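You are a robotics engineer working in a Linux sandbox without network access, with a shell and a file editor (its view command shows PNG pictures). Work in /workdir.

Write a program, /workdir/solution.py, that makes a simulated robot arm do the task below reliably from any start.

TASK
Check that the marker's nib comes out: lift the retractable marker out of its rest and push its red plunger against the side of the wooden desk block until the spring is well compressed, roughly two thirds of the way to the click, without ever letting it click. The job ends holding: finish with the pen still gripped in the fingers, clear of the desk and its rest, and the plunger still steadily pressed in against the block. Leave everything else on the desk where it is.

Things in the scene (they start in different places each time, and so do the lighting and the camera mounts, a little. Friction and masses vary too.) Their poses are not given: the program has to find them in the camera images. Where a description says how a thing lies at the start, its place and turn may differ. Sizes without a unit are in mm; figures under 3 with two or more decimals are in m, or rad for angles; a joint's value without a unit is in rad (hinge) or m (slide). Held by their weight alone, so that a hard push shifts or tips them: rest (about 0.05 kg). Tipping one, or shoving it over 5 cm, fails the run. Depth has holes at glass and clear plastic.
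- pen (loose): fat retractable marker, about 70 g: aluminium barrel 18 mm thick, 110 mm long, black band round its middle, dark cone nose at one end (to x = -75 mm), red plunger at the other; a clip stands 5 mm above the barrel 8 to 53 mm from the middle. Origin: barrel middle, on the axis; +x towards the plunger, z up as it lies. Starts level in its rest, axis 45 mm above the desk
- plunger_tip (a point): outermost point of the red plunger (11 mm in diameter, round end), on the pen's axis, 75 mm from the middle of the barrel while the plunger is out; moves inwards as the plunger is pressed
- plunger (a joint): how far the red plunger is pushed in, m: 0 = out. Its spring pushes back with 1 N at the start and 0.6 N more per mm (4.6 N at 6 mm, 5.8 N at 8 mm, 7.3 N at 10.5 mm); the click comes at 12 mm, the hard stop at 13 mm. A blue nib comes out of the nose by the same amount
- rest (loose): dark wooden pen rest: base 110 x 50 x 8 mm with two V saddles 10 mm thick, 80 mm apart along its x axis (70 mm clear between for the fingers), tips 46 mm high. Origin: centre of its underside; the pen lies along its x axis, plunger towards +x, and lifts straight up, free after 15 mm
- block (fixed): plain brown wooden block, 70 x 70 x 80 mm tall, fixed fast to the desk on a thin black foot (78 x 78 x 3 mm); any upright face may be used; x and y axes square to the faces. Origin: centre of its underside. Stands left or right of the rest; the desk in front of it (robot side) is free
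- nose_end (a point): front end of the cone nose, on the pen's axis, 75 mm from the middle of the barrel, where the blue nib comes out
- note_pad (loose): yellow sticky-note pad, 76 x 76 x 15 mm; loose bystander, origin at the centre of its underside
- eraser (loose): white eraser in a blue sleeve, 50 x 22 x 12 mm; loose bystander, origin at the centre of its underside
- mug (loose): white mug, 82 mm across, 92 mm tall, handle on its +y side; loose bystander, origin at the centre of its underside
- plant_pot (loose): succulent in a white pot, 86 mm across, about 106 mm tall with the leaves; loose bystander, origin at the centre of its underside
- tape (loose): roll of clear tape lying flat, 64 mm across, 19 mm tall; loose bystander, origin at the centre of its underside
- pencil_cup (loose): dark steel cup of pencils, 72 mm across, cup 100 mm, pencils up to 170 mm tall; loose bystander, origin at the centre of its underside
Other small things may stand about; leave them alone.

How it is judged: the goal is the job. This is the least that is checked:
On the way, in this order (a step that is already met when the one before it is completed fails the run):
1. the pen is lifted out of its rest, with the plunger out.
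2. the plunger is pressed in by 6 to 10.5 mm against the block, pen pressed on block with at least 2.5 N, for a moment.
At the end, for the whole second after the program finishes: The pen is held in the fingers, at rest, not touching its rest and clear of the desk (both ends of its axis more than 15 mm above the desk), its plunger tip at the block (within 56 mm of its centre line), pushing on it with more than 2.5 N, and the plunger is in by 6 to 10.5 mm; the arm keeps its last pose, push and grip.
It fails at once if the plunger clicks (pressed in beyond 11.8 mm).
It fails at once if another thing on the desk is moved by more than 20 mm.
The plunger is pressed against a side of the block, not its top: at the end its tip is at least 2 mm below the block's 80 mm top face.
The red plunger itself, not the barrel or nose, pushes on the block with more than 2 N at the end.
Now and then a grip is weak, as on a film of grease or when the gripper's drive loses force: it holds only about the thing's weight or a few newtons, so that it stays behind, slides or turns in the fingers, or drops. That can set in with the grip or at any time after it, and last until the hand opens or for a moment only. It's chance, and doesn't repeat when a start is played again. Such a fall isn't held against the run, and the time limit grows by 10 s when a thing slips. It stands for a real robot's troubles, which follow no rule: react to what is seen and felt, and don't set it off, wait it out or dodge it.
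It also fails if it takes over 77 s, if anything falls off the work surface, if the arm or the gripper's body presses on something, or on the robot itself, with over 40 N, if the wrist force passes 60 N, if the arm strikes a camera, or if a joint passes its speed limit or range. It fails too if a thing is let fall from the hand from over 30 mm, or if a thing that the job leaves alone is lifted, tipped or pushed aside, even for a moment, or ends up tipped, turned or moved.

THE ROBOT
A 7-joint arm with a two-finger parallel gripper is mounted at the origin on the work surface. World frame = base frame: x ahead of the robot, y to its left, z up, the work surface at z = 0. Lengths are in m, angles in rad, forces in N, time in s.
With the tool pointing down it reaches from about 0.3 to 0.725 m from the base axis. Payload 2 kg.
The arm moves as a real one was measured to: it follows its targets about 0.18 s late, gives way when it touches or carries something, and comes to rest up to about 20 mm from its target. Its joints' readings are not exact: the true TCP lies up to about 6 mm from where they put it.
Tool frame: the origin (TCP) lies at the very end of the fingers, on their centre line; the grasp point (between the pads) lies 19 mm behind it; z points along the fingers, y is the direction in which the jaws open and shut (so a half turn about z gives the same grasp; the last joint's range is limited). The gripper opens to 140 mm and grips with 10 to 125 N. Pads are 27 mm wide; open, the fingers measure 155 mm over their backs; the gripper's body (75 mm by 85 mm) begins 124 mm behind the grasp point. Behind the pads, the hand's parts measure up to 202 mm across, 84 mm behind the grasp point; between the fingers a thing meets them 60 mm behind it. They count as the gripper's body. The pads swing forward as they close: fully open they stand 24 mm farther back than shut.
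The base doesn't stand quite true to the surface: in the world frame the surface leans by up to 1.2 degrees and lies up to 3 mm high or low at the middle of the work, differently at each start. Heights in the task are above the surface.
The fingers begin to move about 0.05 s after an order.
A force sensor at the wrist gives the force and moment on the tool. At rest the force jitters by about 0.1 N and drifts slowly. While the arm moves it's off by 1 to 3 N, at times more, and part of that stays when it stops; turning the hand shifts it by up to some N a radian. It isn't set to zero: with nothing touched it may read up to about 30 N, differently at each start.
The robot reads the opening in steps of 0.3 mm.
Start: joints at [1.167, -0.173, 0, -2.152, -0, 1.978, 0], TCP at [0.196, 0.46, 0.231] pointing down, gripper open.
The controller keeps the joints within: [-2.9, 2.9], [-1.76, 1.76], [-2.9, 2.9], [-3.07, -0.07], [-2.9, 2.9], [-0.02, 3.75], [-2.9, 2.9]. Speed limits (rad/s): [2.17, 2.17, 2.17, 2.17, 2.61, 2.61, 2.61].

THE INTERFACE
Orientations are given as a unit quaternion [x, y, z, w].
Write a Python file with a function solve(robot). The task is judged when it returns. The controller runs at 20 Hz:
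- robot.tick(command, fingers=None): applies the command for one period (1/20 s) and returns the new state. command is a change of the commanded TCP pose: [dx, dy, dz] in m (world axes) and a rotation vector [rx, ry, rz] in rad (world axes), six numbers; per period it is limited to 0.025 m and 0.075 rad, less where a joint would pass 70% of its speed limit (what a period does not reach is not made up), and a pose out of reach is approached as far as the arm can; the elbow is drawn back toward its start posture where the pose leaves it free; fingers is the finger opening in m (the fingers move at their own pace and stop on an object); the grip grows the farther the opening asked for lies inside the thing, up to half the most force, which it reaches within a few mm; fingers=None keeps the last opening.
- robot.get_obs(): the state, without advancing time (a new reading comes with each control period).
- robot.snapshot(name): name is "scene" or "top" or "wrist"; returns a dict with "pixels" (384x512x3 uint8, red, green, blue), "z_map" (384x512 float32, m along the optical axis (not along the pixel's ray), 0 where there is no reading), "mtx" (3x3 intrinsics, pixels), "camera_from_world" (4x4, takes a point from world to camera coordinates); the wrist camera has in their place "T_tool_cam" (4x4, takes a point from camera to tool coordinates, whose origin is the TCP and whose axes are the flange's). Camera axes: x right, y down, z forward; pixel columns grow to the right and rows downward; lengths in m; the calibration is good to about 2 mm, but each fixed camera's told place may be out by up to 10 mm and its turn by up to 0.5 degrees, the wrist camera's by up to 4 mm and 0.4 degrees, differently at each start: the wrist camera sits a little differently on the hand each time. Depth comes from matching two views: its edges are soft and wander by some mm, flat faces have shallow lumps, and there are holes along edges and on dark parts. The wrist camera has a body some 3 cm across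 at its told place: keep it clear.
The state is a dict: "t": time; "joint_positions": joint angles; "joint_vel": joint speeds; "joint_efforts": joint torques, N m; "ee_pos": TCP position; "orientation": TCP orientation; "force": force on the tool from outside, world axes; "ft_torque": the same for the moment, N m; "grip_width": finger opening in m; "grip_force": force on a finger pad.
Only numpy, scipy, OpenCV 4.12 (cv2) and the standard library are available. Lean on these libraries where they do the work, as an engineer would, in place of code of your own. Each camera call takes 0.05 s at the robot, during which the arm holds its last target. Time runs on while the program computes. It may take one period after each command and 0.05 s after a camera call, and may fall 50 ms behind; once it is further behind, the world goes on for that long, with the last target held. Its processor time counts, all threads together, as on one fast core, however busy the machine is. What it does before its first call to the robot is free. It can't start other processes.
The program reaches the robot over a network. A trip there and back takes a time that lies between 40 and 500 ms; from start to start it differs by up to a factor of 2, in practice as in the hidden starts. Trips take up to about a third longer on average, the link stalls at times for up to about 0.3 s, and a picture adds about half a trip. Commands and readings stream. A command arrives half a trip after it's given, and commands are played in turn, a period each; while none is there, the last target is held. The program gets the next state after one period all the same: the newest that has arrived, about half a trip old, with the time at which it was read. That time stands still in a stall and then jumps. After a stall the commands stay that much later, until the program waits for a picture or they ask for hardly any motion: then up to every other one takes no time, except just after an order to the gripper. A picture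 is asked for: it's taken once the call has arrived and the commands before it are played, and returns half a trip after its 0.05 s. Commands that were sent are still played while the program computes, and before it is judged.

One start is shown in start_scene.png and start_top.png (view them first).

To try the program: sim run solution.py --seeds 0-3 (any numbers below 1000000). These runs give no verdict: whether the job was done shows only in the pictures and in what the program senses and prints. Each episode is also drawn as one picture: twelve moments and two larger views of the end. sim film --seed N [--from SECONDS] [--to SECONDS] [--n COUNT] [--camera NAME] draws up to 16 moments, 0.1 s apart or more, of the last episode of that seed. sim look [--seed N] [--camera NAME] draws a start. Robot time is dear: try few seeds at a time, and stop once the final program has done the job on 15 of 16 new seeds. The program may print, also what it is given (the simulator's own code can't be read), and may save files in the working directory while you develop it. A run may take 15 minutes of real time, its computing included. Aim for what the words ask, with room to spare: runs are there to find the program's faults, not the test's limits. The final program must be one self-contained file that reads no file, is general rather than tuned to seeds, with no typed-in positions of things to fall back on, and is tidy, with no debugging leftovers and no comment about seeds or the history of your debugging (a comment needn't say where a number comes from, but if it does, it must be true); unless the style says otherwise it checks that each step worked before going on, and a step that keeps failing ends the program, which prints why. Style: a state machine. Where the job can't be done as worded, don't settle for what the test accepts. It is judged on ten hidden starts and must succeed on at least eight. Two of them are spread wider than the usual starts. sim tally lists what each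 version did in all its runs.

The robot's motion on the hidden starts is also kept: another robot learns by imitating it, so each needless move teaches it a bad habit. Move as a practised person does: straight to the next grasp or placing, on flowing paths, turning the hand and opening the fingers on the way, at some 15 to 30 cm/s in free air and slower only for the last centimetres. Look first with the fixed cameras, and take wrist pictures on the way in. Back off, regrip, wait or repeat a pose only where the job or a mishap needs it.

View /workdir/start_scene.png

View /workdir/start_top.png

```bash
cd /workdir; ls -la; sim --help; sim run --help; sim look --help; sim film --help; nproc; python3 -c "import matplotlib"
```

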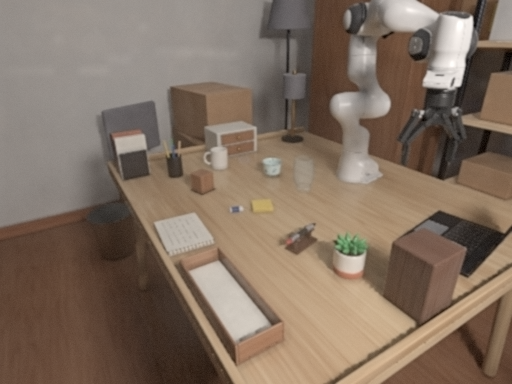

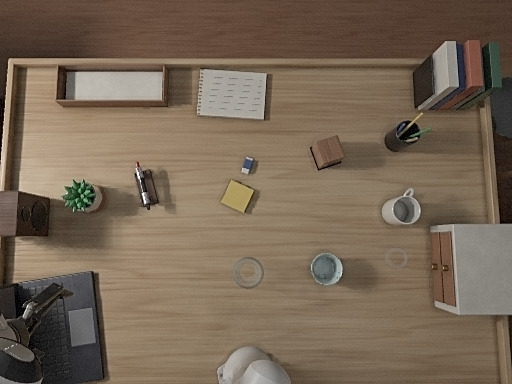

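```text
total 532
drwxr-xr-x  3 agent agent   4096 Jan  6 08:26 .
drwxr-xr-x 23 root  root    4096 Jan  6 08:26 ..
drwxr-xr-x  2 agent agent   4096 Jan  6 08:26 pics
-rw-r--r--  1 agent agent 257002 Jan  1  1970 start_scene.png
-rw-r--r--  1 agent agent 271159 Jan  1  1970 start_top.png
usage: sim [-h] {run,look,film,tally} ...

positional arguments:
  {run,look,film,tally}

options:
  -h, --help            show this help message and exit
usage: sim run [-h] [--seeds SEEDS] [--film] program

positional arguments:
  program

options:
  -h, --help     show this help message and exit
  --seeds SEEDS
  --film
usage: sim look [-h] [--seed SEED] [--camera CAMERA]

options:
  -h, --help       show this help message and exit
  --seed SEED
  --camera CAMERA
usage: sim film [-h] [--seed SEED] [--from START] [--to STOP] [--n N]
                [--camera CAMERA]

options:
  -h, --help       show this help message and exit
  --seed SEED
  --from START
  --to STOP
  --n N
  --camera CAMERA
4
Traceback (most recent call last):
  File "<string>", line 1, in <module>
    import matplotlib
ModuleNotFoundError: No module named 'matplotlib'
```

```bash
cd /workdir; mkdir -p d; for s in 1 2 3 4 5 6; do sim look --seed $s --camera top; done; sim look --seed 1 --camera wrist; ls pics
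cat > cap.py <<'E'
import numpy as np, pickle, time, os
def solve(robot):
    o=robot.get_obs(); print(o)
    d={'obs':o}
    for n in ('top','scene','wrist'):
        d[n]=robot.snapshot(n); print(n, robot.get_obs()['t'])
    k=len(os.listdir('/workdir/d'))
    pickle.dump(d,open('/workdir/d/cap%d.pkl'%k,'wb'))
    print(k)
    if k==0:
      for n in ('top','scene','wrist'):
        print({a:b for a,b in d[n].items() if a not in('pixels','z_map')})
E
sim run cap.py --seeds 0-0
```

```text
picture: /workdir/pics/look_1.png
picture: /workdir/pics/look_2.png
picture: /workdir/pics/look_3.png
picture: /workdir/pics/look_4.png
picture: /workdir/pics/look_5.png
picture: /workdir/pics/look_6.png
picture: /workdir/pics/look_7.png
look_1.png
look_2.png
look_3.png
look_4.png
look_5.png
look_6.png
look_7.png
seed 0: ran (1.92 s)
  peaks (forces smoothed over 0.04 s; joint_speed as a share of its limit): {'wrist_N': 0.05, 'joint_speed': 0.0}
  printed:
    {'t': 0.0, 'joint_positions': array([ 1.16699908e+00, -1.70062415e-01,  2.17119975e-06, -2.15169284e+00,
           -4.36707606e-08,  1.97842763e+00,  2.16642987e-06]), 'joint_vel': array([-1.24115347e-03, -7.05747788e-04, -9.34798914e-04, -4.20643827e-05,
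            5.10024493e-04,  1.58168582e-03, -6.74944553e-05]), 'joint_efforts': array([ -0.14888412, -26.33471957,  -0.29286445,  24.13543053,
             0.64269944,   2.61724421,  -0.05255254]), 'ee_pos': array([0.19633754, 0.45951196, 0.22953336]), 'orientation': array([ 0.83453863,  0.5509471 , -0.00133631,  0.00088246]), 'force': array([ 3.1111466 ,  5.91629089, -9.90574685]), 'ft_torque': array([ 0.13722828, -0.18763362, -0.07184079]), 'grip_force': 0.0, 'grip_width': 0.139935}
    top 0.15
    scene 0.375
    wrist 0.5667
    0
    {'mtx': array([[400.13296786,   0.        , 250.4485123 ],
           [  0.        , 400.13296786, 190.68986508],
           [  0.        ,   0.        ,   1.        ]]), 'camera_from_world': array([[-0.01018077, -0.99990365, -0.0094359 , -0.00475256],
           [-0.99294947,  0.01122357, -0.11800584,  0.52865255],
           [ 0.11810038,  0.00816798, -0.99296807,  1.14099503],
           [ 0.        ,  0.        ,  0.        ,  1.        ]])}
    {'mtx': array([[338.08668815,   0.        , 255.93343494],
           [  0.        , 338.08668815, 185.74367738],
           [  0.        ,   0.        ,   1.        ]]), 'camera_from_world': array([[-0.86020704,  0.50963927,  0.01765381,  0.43035042],
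           [ 0.21614312,  0.3957407 , -0.89256454, -0.06511877],
           [-0.46187227, -0.76397455, -0.45057396,  1.55562443],
           [ 0.        ,  0.        ,  0.        ,  1.        ]])}
    {'mtx': array([[286.17747811,   0.        , 253.51217934],
           [  0.        , 286.17747811, 190.11289489],
           [  0.        ,   0.        ,   1.        ]]), 'T_tool_cam': array([[-4.34079557e-05,  9.79888772e-01,  1.99544463e-01,
            -6.73092561e-02],
           [-9.99999853e-01, -1.50443608e-04,  5.21237479e-04,
             4.24723534e-03],
           [ 5.40774942e-04, -1.99544411e-01,  9.79888634e-01,
            -2.23194372e-01],
           [ 0.00000000e+00,  0.00000000e+00,  0.00000000e+00,
             1.00000000e+00]])}
1 run
```

```bash
cd /workdir; python3 -c "
import cv2,numpy as np
I=[cv2.imread(f'pics/look_{i}.png') for i in range(1,7)]
print(I[0].shape)
cv2.imwrite('m.png',np.vstack([np.hstack(I[i:i+2]) for i in (0,2,4)]))"; sim run cap.py --seeds 1-11 | grep -E "top|wrist 0|seed"
```

View /workdir/m.png

View /workdir/pics/look_7.png

```text
(384, 512, 3)
seed 1: ran (1.98 s)
    top 0.1583
    wrist 0.6333
seed 2: ran (2.02 s)
    top 0.2333
    wrist 0.6583
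seed 3: ran (1.84 s)
    top 0.1333
    wrist 0.5
seed 4: ran (2.04 s)
    top 0.2083
    wrist 0.675
seed 5: ran (1.99 s)
    top 0.1167
    wrist 0.65
seed 6: ran (1.97 s)
    top 0.1667
    wrist 0.6167
seed 7: ran (1.85 s)
    top 0.125
    wrist 0.5083
seed 8: ran (2.0 s)
    top 0.1917
    wrist 0.65
seed 9: ran (1.94 s)
    top 0.15
    wrist 0.575
seed 10: ran (1.96 s)
    top 0.1667
    wrist 0.6
seed 11: ran (1.81 s)
    top 0.1333
    wrist 0.4667
```

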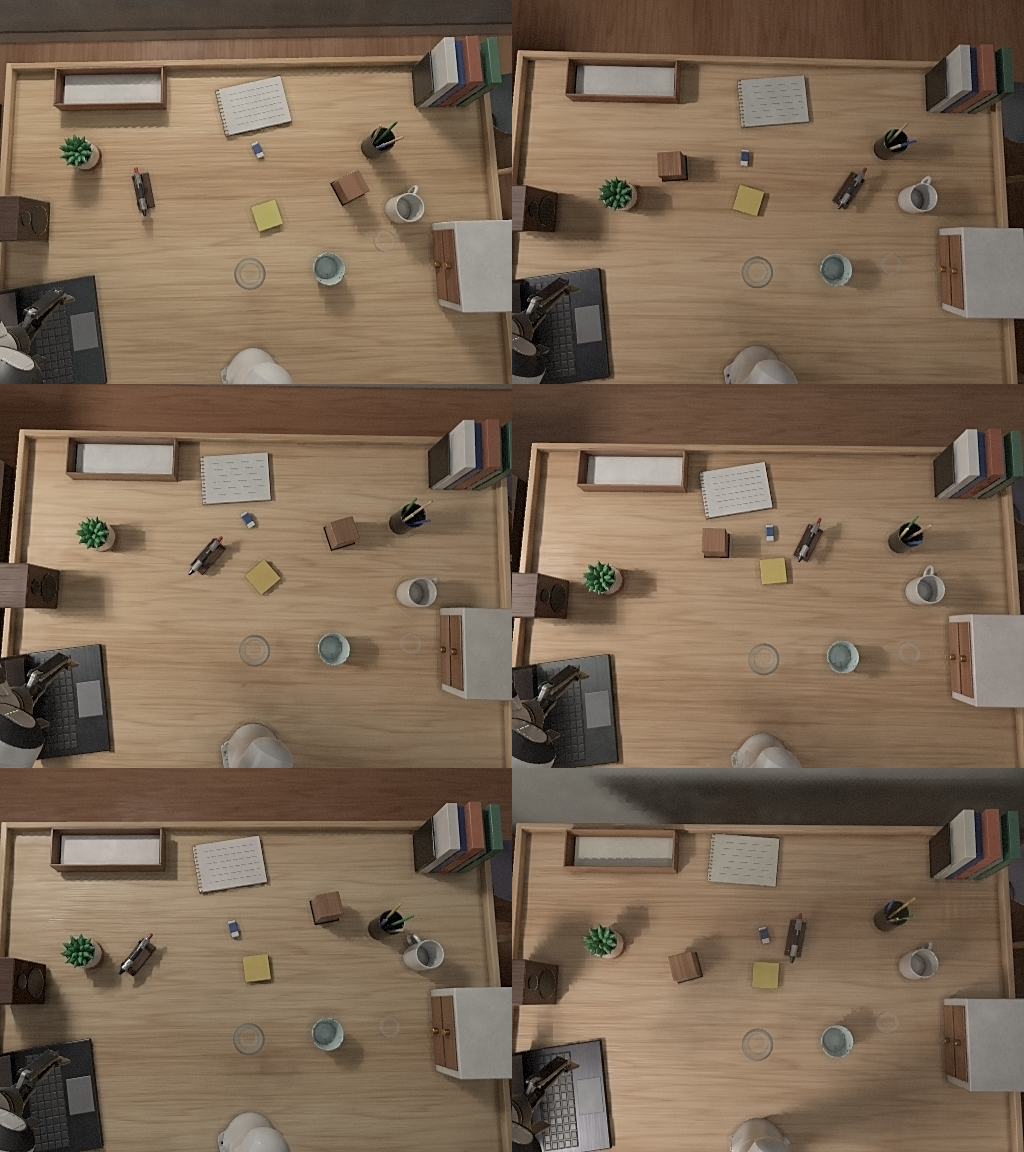

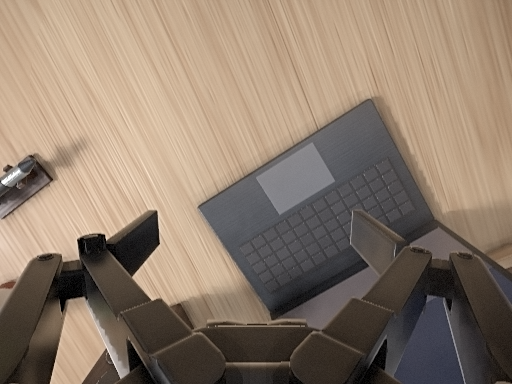

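```bash
cd /workdir; cat > v.py <<'E'
import numpy as np,cv2,pickle
def cloud(s,T):
    z=s['z_map'];K=s['mtx'];v,u=np.mgrid[:384,:512]
    P=np.stack([(u-K[0,2])/K[0,0]*z,(v-K[1,2])/K[1,1]*z,z],-1)
    return P@T[:3,:3].T+T[:3,3]
rows=[]
for k in (0,5,7,9):
    d=pickle.load(open(f'd/cap{k}.pkl','rb'));r=[]
    for n in ('top','scene'):
        s=d[n];P=cloud(s,np.linalg.inv(s['camera_from_world']))
        h=cv2.applyColorMap(np.clip((P[...,2]+.02)/.14*255,0,255).astype('u1'),cv2.COLORMAP_TURBO);h[s['z_map']==0]=0
        sl=np.s_[100:290,80:430] if n=='top' else np.s_[120:310,100:450]
        r.append(np.vstack([cv2.resize(x[sl],None,fx=2,fy=2,interpolation=cv2.INTER_NEAREST) for x in (s['pixels'][...,::-1],h)]))
    rows.append(np.hstack(r))
cv2.imwrite('m.png',np.vstack(rows[:2]));cv2.imwrite('m2.png',np.vstack(rows[2:]))
E
python3 v.py
```

View /workdir/m.png

View /workdir/m2.png

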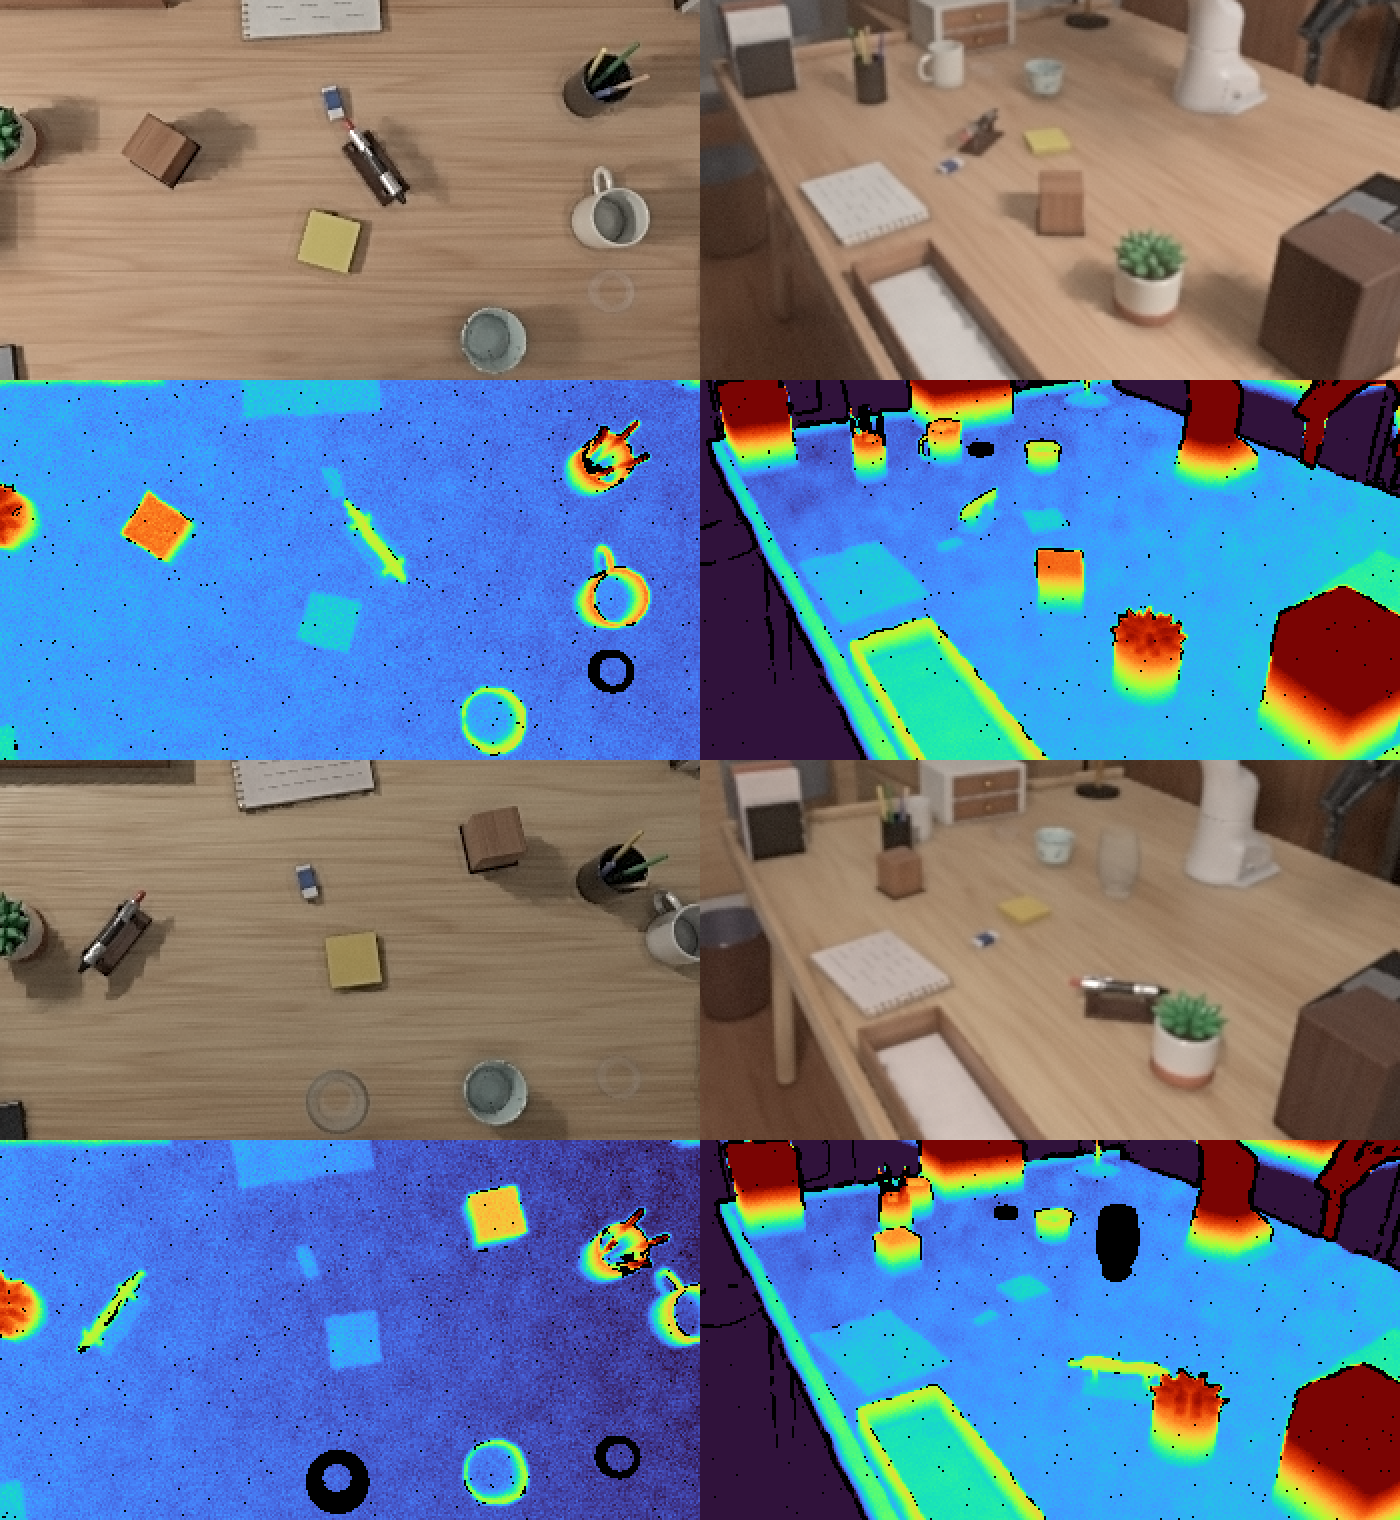

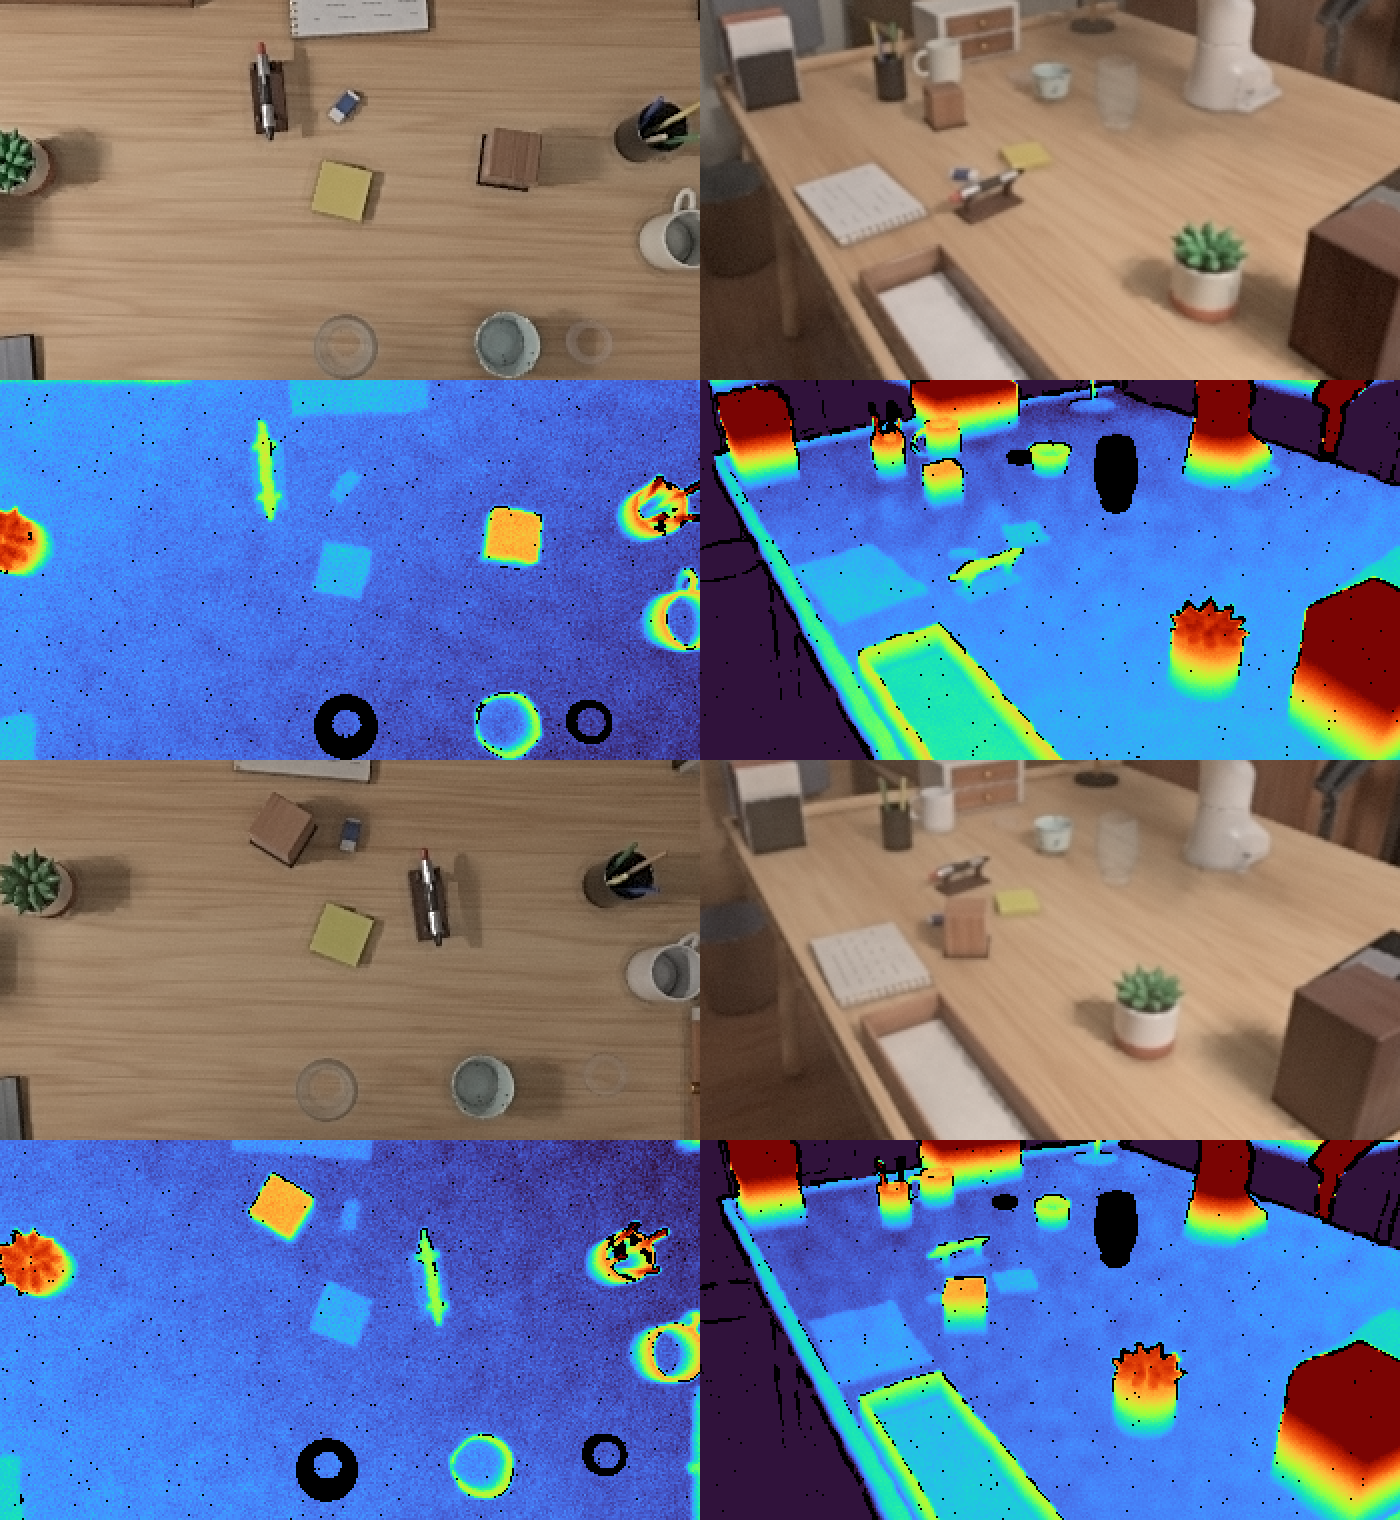

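```bash
cd /workdir; cat > p0.py <<'E'
import numpy as np,cv2,pickle,os
from scipy.spatial.transform import Rotation as Rot
def cloud(s,T):
    z=s['z_map'];K=s['mtx'];v,u=np.mgrid[:384,:512]
    P=np.stack([(u-K[0,2])/K[0,0]*z,(v-K[1,2])/K[1,1]*z,z],-1)
    return P@T[:3,:3].T+T[:3,3]
def coarse(s):
    P=cloud(s,np.linalg.inv(s['camera_from_world']));ok=s['z_map']>0
    ws=ok&(P[...,0]>.25)&(P[...,0]<.8)&(abs(P[...,1])<.5)
    Q=P[ws][::7];c=np.array([0,0,np.median(Q[:,2])]);A=np.c_[Q[:,:2],np.ones(len(Q))]
    for t in(.02,.008,.004,.004):
        m=abs(Q[:,2]-A@c)<t;c=np.linalg.lstsq(A[m],Q[m,2],rcond=None)[0]
    h=P[...,2]-P[...,:2]@c[:2]-c[2]
    pen=blk=None
    n,L=cv2.connectedComponents((ws&(h>.03)).astype('u1'))
    for i in range(1,n):
        m=L==i
        if m.sum()<60: continue
        q=P[m];hh=np.percentile(h[m],80)
        if .07<hh<.09:
            q=P[m&(h>.07)];r=cv2.minAreaRect((q[:,:2]*1e3).astype('f4'))
            if 55<min(r[1]) and max(r[1])<78: blk=r
        if .04<hh<.065:
            mu=q.mean(0);e=np.linalg.svd(q[:,:2]-mu[:2],full_matrices=False)[2][0];e*=np.sign(e[0]);t=(q[:,:2]-mu[:2])@e
            if .12<np.ptp(t)<.17: pen=(mu[:2]+e*(t.max()+t.min())/2,np.arctan2(e[1],e[0]))
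    return c,pen,blk
def down(y): return Rot.from_euler('z',y)*Rot.from_euler('x',np.pi)
def solve(robot):
    log=[];pics=[]
    s=robot.snapshot('top');c,pen,blk=coarse(s);print(c,pen,blk)
    o=robot.get_obs();S=dict(p=o['ee_pos'].copy(),R=Rot.from_quat(o['orientation']),o=o)
    def tick(p,R,f=None):
        S['o']=o=robot.tick(np.r_[p-S['p'],(R*S['R'].inv()).as_rotvec()],f);S['p']=p.copy();S['R']=R
        log.append((p.copy(),R.as_quat(),o))
    def move(p,R,T,f=None,w=0):
        p0,R0=S['p'],S['R'];rv=(R*R0.inv()).as_rotvec();n=int(T*20)
        for i in range(1,n+1):
            u=i/n;u=u*u*(3-2*u);tick(p0+(p-p0)*u,Rot.from_rotvec(rv*u)*R0,f)
        for i in range(w):tick(p,R,f)
    def snap():
        a=robot.get_obs();s=robot.snapshot('wrist');pics.append((s,a,robot.get_obs(),len(log)));
    R=down(pen[1]);g=np.r_[pen[0],.026]
    move(g+[0,0,.13],R,3,.05);snap();move(S['p'],R,.5);snap()
    def fix(goal,R):
        for k in range(2):
            move(S['p']+goal-S['o']['ee_pos'],R*Rot.from_quat(S['o']['orientation']).inv()*S['R'],.4,w=10)
    fix(g+[0,0,.13],R);snap()
    move(S['p']-[0,0,.07],S['R'],.7);snap();move(S['p'],S['R'],.5);snap()
    fix(g+[0,0,.06],R)
    move(S['p']-[0,0,.06],S['R'],.8,w=10);snap()
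    move(S['p'],S['R'],1,0.0);snap()
    move(S['p']+[0,0,.08],S['R'],.8,w=5);snap()
    a=np.radians(blk[2]);b=np.array(blk[0])/1e3;a=(a-np.arctan2(b[1],b[0])*.5+np.pi/4)%(np.pi/2)-np.pi/4+np.arctan2(b[1],b[0])*.5
    e=np.array([np.cos(a),np.sin(a),0]);q=np.r_[b,.031]-e*(.035+.075+.025);R=down(a)
    move(q+[0,0,.08],R,2.);snap();move(q+[0,0,.02],R,1.,w=5);fix(q,R);snap()
    f0=S['o']['force']
    for i in range(200):
        tick(S['p']+e*.0005,S['R'])
        if i%10==9: snap()
        if -(S['o']['force']-f0)@e>5.8:break
    for i in range(4): move(S['p'],S['R'],.5);snap()
    pickle.dump((log,pics,e),open('/workdir/d/probe%d.pkl'%len(os.listdir('/workdir/d')),'wb'))
if __name__=='__main__':
    for k in range(12): print(coarse(pickle.load(open(f'd/cap{k}.pkl','rb'))['top']))
E
python3 p0.py; sim run p0.py --seeds 0-1; ls d
```

```text
(array([-0.00206877,  0.01314799,  0.00534801]), (array([ 0.55804149, -0.05719689]), np.float64(0.6222942921286454)), ((576.7327270507812, 252.54457092285156), (71.42157745361328, 66.3687973022461), 54.74128723144531))
(array([ 0.01879385, -0.00033177, -0.00411745]), (array([0.55656972, 0.14689517]), np.float64(-0.6722693724044574)), ((461.3779296875, -462.4714050292969), (73.52983856201172, 74.64283752441406), 89.86946868896484))
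(array([-0.01948651,  0.00636573,  0.00677591]), (array([0.52589428, 0.33355983]), np.float64(0.23227073267697004)), ((525.741455078125, -285.8884582519531), (66.99781799316406, 69.892578125), 27.471254348754883))
(array([-0.01496852, -0.00358739,  0.00406542]), (array([ 0.63465739, -0.12948594]), np.float64(-0.45171083176005006)), ((622.1906127929688, 156.3950958251953), (69.19972229003906, 71.06719970703125), 86.45772552490234))
(array([0.00694127, 0.01530668, 0.00112753]), (array([ 0.54687176, -0.27532703]), np.float64(-0.5745149181725042)), ((598.9683837890625, 262.40277099609375), (71.15860748291016, 68.02893829345703), 6.665883541107178))
(array([-0.00102422,  0.0176346 , -0.00353024]), (array([0.53517609, 0.32663328]), np.float64(-0.6515396231238595)), ((665.716796875, -236.26292419433594), (68.56636047363281, 68.08683776855469), 9.674996376037598))
(array([-0.01356402, -0.00297965,  0.01213306]), (array([ 0.59099874, -0.10985692]), np.float64(-0.16154030777181522)), ((501.6579895019531, 211.11976623535156), (68.70299530029297, 69.7491683959961), 16.98915672302246))
(array([ 0.01483792,  0.01509855, -0.00940819]), (array([0.65726413, 0.12950111]), np.float64(0.14425353867011984)), ((562.1237182617188, -232.97564697265625), (71.73745727539062, 68.5398941040039), 81.85753631591797))
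(array([-0.00692801, -0.00216354,  0.00427818]), (array([ 0.65583512, -0.19216886]), np.float64(0.04530244720049258)), ((547.5233154296875, 274.4824523925781), (69.20375061035156, 69.93504333496094), 88.9831771850586))
(array([-0.016302  ,  0.01367256,  0.00533077]), (array([ 0.57184103, -0.1439188 ]), np.float64(0.19735766517221587)), ((668.4713134765625, 79.7696533203125), (68.02552032470703, 65.73956298828125), 60.045875549316406))
(array([-0.01281853, -0.00798158,  0.00623189]), (array([0.59333503, 0.22106322]), np.float64(0.27135349578851164)), ((528.5970458984375, -211.18182373046875), (67.61681365966797, 67.37837219238281), 15.348461151123047))
(array([ 0.00257323, -0.00777487, -0.00033564]), (array([ 0.47735347, -0.25028973]), np.float64(-0.3788820488802553)), ((598.6322021484375, 143.4897918701172), (71.7044677734375, 68.39599609375), 53.652339935302734))
seed 0: ran (31.22 s)
  peaks (forces smoothed over 0.04 s; joint_speed as a share of its limit): {'wrist_N': 6.21, 'joint_speed': 0.21}
  printed:
    [-0.00206877  0.01314799  0.00534801] (array([ 0.55804149, -0.05719689]), np.float64(0.6222942921286454)) ((576.7327270507812, 252.54457092285156), (71.42157745361328, 66.3687973022461), 54.74128723144531)
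seed 1: ran (38.08 s)
  peaks (forces smoothed over 0.04 s; joint_speed as a share of its limit): {'wrist_N': 6.97, 'joint_speed': 0.46}
  printed:
    [-0.01948651  0.00636573  0.00677591] (array([0.52589428, 0.33355983]), np.float64(0.23227073267697004)) ((525.741455078125, -285.8884582519531), (66.99781799316406, 69.892578125), 27.471254348754883)
seed 0 drawn, picture: /workdir/pics/film_14_0.png
seed 1 drawn, picture: /workdir/pics/film_14_1.png
2 run
cap0.pkl
cap1.pkl
cap10.pkl
cap11.pkl
cap2.pkl
cap3.pkl
cap4.pkl
cap5.pkl
cap6.pkl
cap7.pkl
cap8.pkl
cap9.pkl
probe12.pkl
probe13.pkl
```

```bash
cd /workdir; cat > a.py <<'E'
import pickle,numpy as np,cv2,sys
from scipy.spatial.transform import Rotation as Rot
np.set_printoptions(precision=1,suppress=True,linewidth=200)
log,pics,e=pickle.load(open(sys.argv[1],'rb'))
for i,(p,q,o) in enumerate(log):
    if i%5==0: print(i,round(o['t'],2),p*1e3,(o['ee_pos']-p)*1e3,np.degrees((Rot.from_quat(o['orientation'])*Rot.from_quat(q).inv()).as_rotvec()),o['force'],round(o['grip_width']*1e3,1),round(o['grip_force'],1))
print([(round(a['t'],2),round(b['t'],2),n) for s,a,b,n in pics])
I=[s['pixels'][...,::-1] for s,*_ in pics];I=I[1:2]+I[4:8]+I[8:11]+I[-1:]
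cv2.imwrite('m.png',np.vstack([np.hstack(I[i:i+3]) for i in(0,3,6)]))
E
python3 a.py d/probe12.pkl
```

View /workdir/m.png

View /workdir/pics/film_14_1.png

```text
0 0.2 [196.6 459.1 229.5] [-0.3  0.4  0.1] [0. 0. 0.] [  3.    5.9 -10. ] 139.9 0.0
5 0.47 [206.5 445.  227.5] [-10.1  14.5   2. ] [-0.   0.   0.9] [  3.1   5.9 -10.2] 105.2 0.0
10 0.71 [228.4 413.8 223. ] [-28.6  41.2   3.5] [-0.3  0.2  2.2] [ 1.3  6.3 -9.4] 50.2 0.0
15 0.96 [259.8 368.9 216.6] [-40.   61.    3.4] [-1.   0.8  2.6] [  1.6   5.6 -10.4] 49.9 0.0
20 1.21 [298.2 313.9 208.8] [-46.8  71.4   7.1] [-1.3  1.2  3.3] [  4.2   8.  -10.4] 49.9 0.0
25 1.46 [341.2 252.5 200.1] [-51.7  77.9   9.6] [-1.2  1.3  3.8] [  3.    6.  -10.8] 49.9 0.0
30 1.71 [386.2 188.2 190.9] [-54.8  80.1  10.4] [-0.9  1.3  4. ] [  4.1   6.8 -10.3] 49.9 0.0
35 1.96 [430.7 124.7 181.9] [-56.6  78.8  11.1] [-0.4  1.3  4. ] [  4.9   4.6 -10.4] 49.9 0.0
40 2.2 [472.2  65.4 173.5] [-61.5  76.7  12.5] [0.6 0.8 3.9] [ 1.6  5.1 -9.4] 49.9 0.0
45 2.44 [508.2  14.1 166.1] [-62.   68.3  10.4] [0.7 0.4 3.7] [  3.2   7.2 -11.5] 49.9 0.0
50 2.69 [536.1 -25.8 160.5] [-53.6  54.4   9.3] [0.3 0.2 3. ] [  2.7   5.7 -10.3] 49.9 0.0
55 2.96 [553.4 -50.6 156.9] [-38.9  34.7   5.7] [0.3 0.4 1.7] [ 3.1  5.7 -9.2] 49.9 0.0
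60 3.44 [558.  -57.2 156. ] [-10.9  -1.   -2.2] [-0.3  0.5 -0.5] [ 3.4  5.4 -9.7] 49.9 0.0
65 3.68 [558.  -57.2 156. ] [-8.7 -0.2 -2.7] [-0.4  0.5 -0.4] [ 3.3  5.9 -9.9] 49.9 0.0
70 4.17 [558.4 -57.2 156.1] [-8.5  0.8 -3. ] [-0.2  0.5 -0.4] [  3.1   5.7 -10. ] 49.9 0.0
75 4.42 [565.  -57.8 158.2] [-14.9   1.3  -4.9] [-0.4  0.8 -0.7] [  2.9   6.  -10.2] 49.9 0.0
80 4.66 [566.3 -57.9 158.6] [-11.9   0.8  -2.5] [-0.5  0.5 -0.6] [  3.5   5.4 -10.1] 49.9 0.0
85 4.91 [566.3 -57.9 158.6] [-8.6 -0.2 -1.8] [-0.4  0.3 -0.6] [  3.5   5.7 -10. ] 49.9 0.0
90 5.16 [566.4 -57.7 158.4] [-8.5  0.1 -2.2] [-0.4  0.3 -0.6] [  2.9   5.7 -10.3] 49.9 0.0
95 5.39 [566.5 -57.2 158.1] [-8.4  0.  -1.9] [-0.4  0.2 -0.8] [  3.1   5.9 -10.1] 49.9 0.0
100 5.65 [566.5 -57.2 158.1] [-8.   0.6 -2.1] [-0.3  0.2 -0.7] [ 3.1  5.8 -9.9] 49.9 0.0
105 5.91 [566.5 -57.2 158.1] [-7.8  1.  -2.4] [-0.2  0.2 -0.7] [  3.4   5.7 -10. ] 49.9 0.0
110 6.38 [566.5 -57.2 137.7] [-7.7  1.2 17.9] [-0.1  0.2 -0.7] [  3.4   5.8 -10. ] 49.9 0.0
115 6.63 [566.5 -57.2 102. ] [-7.9  0.9 45.5] [-0.2  0.7 -0.6] [ 3.   5.8 -8.9] 49.9 0.0
120 7.12 [566.5 -57.2  88.1] [-6.  -1.5 -1.3] [-0.7  1.3 -0.5] [  3.    6.4 -10.4] 49.9 0.0
125 7.37 [566.5 -57.2  88.1] [-5.6 -1.8 -3.6] [-0.7  1.3 -0.5] [  3.5   5.9 -10.1] 49.9 0.0
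130 7.83 [566.4 -57.1  88.2] [-5.4 -0.9 -3.9] [-0.5  1.4 -0.5] [  3.6   6.  -10.1] 49.9 0.0
135 8.09 [564.  -56.1  89.4] [-2.7 -1.9 -5.1] [-0.6  2.1 -0.5] [ 3.5  6.1 -9.8] 49.9 0.0
140 8.32 [563.6 -55.9  89.7] [ 0.5 -2.  -5.3] [-0.6  1.7 -0.5] [ 3.4  5.3 -9.5] 49.9 0.0
145 8.58 [563.6 -55.9  89.7] [-0.3 -1.5 -5.5] [-0.4  1.5 -0.5] [  3.3   5.9 -10. ] 49.9 0.0
150 8.82 [562.  -55.9  90.2] [ 1.  -1.1 -5.6] [-0.3  1.5 -0.5] [  3.3   5.9 -10.1] 49.9 0.0
155 9.06 [558.6 -55.9  91.3] [ 4.2 -0.8 -6.8] [-0.1  1.6 -0.5] [ 3.1  5.6 -9.9] 49.9 0.0
160 9.31 [558.6 -55.9  91.3] [ 1.3  0.1 -6.1] [-0.   1.5 -0.5] [  3.3   5.5 -10.1] 49.9 0.0
165 9.59 [558.6 -55.9  91.3] [-0.3  0.7 -4.8] [ 0.1  1.4 -0.5] [ 3.6  5.7 -9.8] 49.9 0.0
170 9.83 [558.6 -55.9  77.4] [-0.4  0.9  8.9] [ 0.1  1.4 -0.5] [ 3.4  5.6 -9.9] 49.9 0.0
175 10.09 [558.6 -55.9  50.3] [-1.4  1.1 31.6] [ 0.1  1.1 -0.5] [ 3.9  5.9 -9.3] 49.9 0.0
180 10.34 [558.6 -55.9  31.9] [-4.6  1.2 29.5] [ 0.   0.8 -0.5] [  3.    5.3 -10.3] 49.9 0.0
185 10.58 [558.6 -55.9  31.3] [-5.8  0.8  5. ] [-0.1  1.1 -0.5] [ 3.2  5.6 -9.8] 49.9 0.0
190 10.83 [558.6 -55.9  31.3] [-6.1  0.8 -2.5] [-0.1  1.3 -0.5] [ 3.2  5.7 -9.5] 49.9 0.0
195 11.32 [558.6 -55.9  31.3] [-5.8  1.  -2.5] [-0.   1.2 -0.5] [ 3.2  5.9 -9.9] 45.9 0.0
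200 11.57 [558.6 -55.9  31.3] [-5.1  0.9 -2. ] [-0.   1.1 -0.5] [  3.3   6.  -10.1] 14.8 62.1
205 11.82 [558.6 -55.9  31.3] [-5.1  1.  -2. ] [ 0.   1.1 -0.5] [  3.5   5.7 -10.1] 14.8 62.1
210 12.07 [558.6 -55.9  31.3] [-5.1  1.  -2. ] [ 0.1  1.1 -0.6] [  3.6   5.6 -10.1] 14.8 62.1
215 12.56 [558.6 -55.9  43.8] [ -5.1   1.  -14.6] [ 0.1  1.1 -0.6] [ 3.5  5.7 -9.8] 14.8 62.1
220 12.81 [558.6 -55.9  78.7] [ -3.9   1.2 -47.5] [ 0.1  0.9 -0.6] [  2.8   6.2 -11.6] 14.8 62.1
225 13.06 [558.6 -55.9 107.8] [  2.3   1.8 -52.7] [ 0.2 -0.1 -0.5] [  3.4   6.1 -10.7] 14.8 62.1
230 13.3 [558.6 -55.9 111.3] [  3.6   2.4 -19.6] [ 0.3 -0.4 -0.5] [  4.6   5.8 -10.5] 14.8 62.1
235 13.79 [557.6 -52.7 111.3] [ 3.7 -0.4 -5.5] [ 0.4 -0.7 -0.8] [  3.2   5.7 -10.7] 14.8 62.1
240 14.05 [552.3 -35.3 111.2] [  8.8 -16.   -5.5] [ 0.5 -0.8 -2.2] [  3.1   5.8 -10.6] 14.8 62.1
245 14.3 [543.7  -6.7 111.2] [ 17.  -31.   -6.2] [ 0.8 -0.7 -3.6] [  3.5   5.9 -10.2] 14.8 62.1
250 14.55 [533.1  28.4 111.2] [ 22.3 -39.6  -8.9] [ 1.1 -0.5 -4.2] [  4.2   5.5 -11. ] 14.8 62.0
255 14.8 [522.   65.3 111.1] [ 23.1 -40.1  -8.6] [ 1.3 -0.4 -3.9] [ 3.2  5.8 -9.6] 14.8 62.0
260 15.04 [511.7  99.5 111.1] [ 21.9 -38.1  -7.7] [ 1.4 -0.3 -3.4] [  2.2   5.5 -10.6] 14.8 62.0
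265 15.3 [503.7 126.2 111. ] [ 18.3 -28.3  -7.6] [ 1.4 -0.3 -2.5] [  2.4   6.  -11. ] 14.8 62.0
270 15.54 [499.2 140.9 111. ] [ 13.5 -14.3  -7.6] [ 1.4 -0.2 -1.2] [  2.7   5.5 -10.7] 14.8 62.1
275 16.01 [498.8 142.3 107.4] [ 6.7  6.4 -4. ] [ 1.3 -0.   0.8] [  3.    6.3 -10.4] 14.8 62.1
280 16.27 [498.8 142.3  89.9] [ 5.5  5.9 12.4] [1.2 0.1 0.8] [  3.6   5.7 -10.4] 14.8 62.1
285 16.52 [498.8 142.3  67.9] [-3.5  2.8 26.1] [0.8 1.  0.8] [ 2.9  6.5 -9.8] 14.8 62.1
290 16.77 [498.8 142.3  52.7] [-6.4  1.6 25. ] [0.7 1.2 0.8] [  2.5   6.2 -10. ] 14.8 62.1
295 17.02 [498.8 142.3  51. ] [-6.5  1.5  7.7] [0.7 1.3 0.8] [  2.9   5.7 -10.3] 14.8 62.1
300 17.27 [500.9 141.8  44.2] [-8.9  1.9  5. ] [0.9 1.9 1.1] [  3.3   5.9 -10.9] 14.8 62.1
305 17.52 [505.5 140.8  29.4] [-11.9   2.9  19.4] [1.3 2.6 1.5] [  3.1   6.5 -10.9] 14.8 62.1
310 17.77 [505.5 140.8  29.4] [-7.   1.5  7.5] [0.8 1.4 1. ] [  2.7   6.1 -11.2] 14.8 62.1
315 18.02 [505.5 140.8  29.4] [-7.2  1.3 -2.5] [0.6 1.5 0.8] [  3.    6.1 -10.9] 14.8 62.1
320 18.27 [505.9 140.9  32.2] [-7.3  0.9 -5.3] [0.5 1.5 0.8] [  3.3   5.9 -10.4] 14.8 62.1
325 18.53 [506.  141.   33.5] [-7.4  0.7 -6.6] [0.4 1.6 0.8] [  3.3   5.9 -10.3] 14.8 62.1
330 18.77 [506.  141.   33.5] [-7.2  0.4 -6.6] [0.4 1.5 0.8] [  3.2   5.9 -10.4] 14.8 62.1
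335 19.3 [506.6 141.8  33.5] [-7.7 -0.7 -6.6] [0.3 1.5 0.8] [  3.2   5.9 -10.4] 14.8 62.1
340 19.52 [508.1 143.8  33.5] [-9.2 -2.5 -6.6] [0.3 1.5 0.8] [  3.3   5.9 -10.4] 14.8 62.1
345 19.99 [509.5 145.9  33.5] [-10.   -1.7  -5.8] [0.3 1.4 1. ] [  3.4   6.  -10.4] 14.8 62.1
350 20.26 [511.  147.9  33.5] [-10.9  -3.2  -5.3] [0.3 1.3 1. ] [  3.2   5.9 -10.5] 14.8 62.1
355 20.71 [512.4 150.   33.5] [-10.2  -1.9  -3.4] [0.3 1.  1. ] [  3.4   6.  -11. ] 14.8 62.1
360 20.98 [513.8 152.   33.5] [-11.2  -3.4  -3. ] [0.4 1.  1. ] [  3.4   5.7 -10.8] 14.8 62.1
365 21.43 [515.3 154.   33.5] [-10.4  -2.1  -1.4] [0.4 0.7 1. ] [  3.1   6.2 -10.4] 14.8 62.1
370 21.68 [516.7 156.1  33.5] [-11.2  -3.6  -1.6] [0.4 0.7 1. ] [  3.2   6.3 -10.8] 14.8 62.1
375 22.14 [518.2 158.1  33.5] [-9.8 -2.  -1.7] [0.5 0.6 1. ] [  3.3   6.2 -10.6] 14.8 62.1
380 22.4 [519.6 160.2  33.5] [-10.6  -3.5  -2. ] [0.5 0.5 1. ] [  3.    6.1 -10.6] 14.8 62.1
385 23.05 [521.1 162.2  33.5] [-9.  -1.7 -1.9] [0.5 0.4 1. ] [  2.8   5.7 -10.1] 14.8 62.1
390 23.32 [522.5 164.2  33.5] [-9.6 -3.1 -2.1] [0.5 0.4 1. ] [  3.1   5.9 -10.6] 14.8 62.1
395 23.77 [523.9 166.3  33.5] [-9.2 -3.1 -2.7] [0.5 0.3 1. ] [  2.5   5.1 -10.1] 14.8 62.1
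400 24.04 [525.4 168.3  33.5] [-10.3  -4.9  -2.9] [0.5 0.3 1. ] [  2.1   4.9 -10.5] 14.8 62.1
405 24.72 [526.8 170.4  33.5] [-10.2  -5.2  -3.5] [0.5 0.3 1. ] [ 1.3  3.9 -9.9] 14.8 62.1
410 24.97 [528.3 172.4  33.5] [-11.4  -7.2  -3.7] [0.5 0.3 0.9] [ 1.   3.9 -9.8] 14.8 62.1
415 25.45 [529.7 174.4  33.5] [-11.5  -7.6  -4.2] [0.4 0.3 0.9] [ 0.8  2.9 -9.7] 14.8 62.1
420 25.71 [531.2 176.5  33.5] [-12.7  -9.4  -4.3] [0.4 0.4 0.9] [ 0.4  2.6 -9.6] 14.8 62.1
425 26.31 [532.6 178.5  33.5] [-13.3 -10.1  -4.2] [0.3 0.6 0.8] [ 0.1  1.8 -9.1] 14.8 62.2
430 26.57 [534.  180.6  33.5] [-14.6 -11.9  -4.1] [0.3 0.6 0.8] [-0.   1.5 -9.2] 14.8 62.2
435 26.92 [534.9 181.8  33.5] [-14.6 -11.9  -4. ] [0.2 0.8 0.8] [-0.5  1.  -8.9] 14.8 62.3
440 27.27 [534.9 181.8  33.5] [-14.5 -12.   -4.8] [0.2 0.9 0.7] [-0.2  0.9 -9.3] 14.8 62.2
445 27.75 [534.9 181.8  33.5] [-14.4 -11.9  -4.8] [0.2 0.9 0.7] [-0.3  0.9 -9.1] 14.8 62.2
450 27.98 [534.9 181.8  33.5] [-14.4 -12.   -4.8] [0.2 0.9 0.7] [-0.4  1.  -9.2] 14.8 62.2
455 28.42 [534.9 181.8  33.5] [-14.4 -12.   -4.8] [0.1 0.9 0.7] [-0.5  1.1 -9. ] 14.8 62.2
460 28.72 [534.9 181.8  33.5] [-14.4 -12.   -4.8] [0.1 0.9 0.7] [-0.3  1.  -9. ] 14.8 62.2
465 29.24 [534.9 181.8  33.5] [-14.4 -12.   -4.8] [0.1 0.9 0.8] [-0.4  1.  -9. ] 14.8 62.2
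470 29.48 [534.9 181.8  33.5] [-14.4 -12.   -4.8] [0.1 0.9 0.8] [-0.3  1.  -9. ] 14.8 62.2
[(3.16, 3.38, 60), (3.86, 4.12, 70), (5.91, 6.13, 106), (6.84, 7.06, 120), (7.57, 7.78, 130), (10.88, 11.11, 192), (12.12, 12.36, 212), (13.4, 13.65, 233), (15.65, 15.87, 273), (18.92, 19.2, 334), (19.69, 19.88, 344), (20.4, 20.61, 354), (21.12, 21.32, 364), (21.84, 22.06, 374), (22.54, 22.96, 384), (23.47, 23.69, 394), (24.06, 24.62, 404), (25.12, 25.36, 414), (25.78, 26.23, 424), (26.73, 26.92, 434), (27.43, 27.62, 444), (28.14, 28.36, 454), (28.88, 29.15, 464), (29.64, 29.87, 474)]
```

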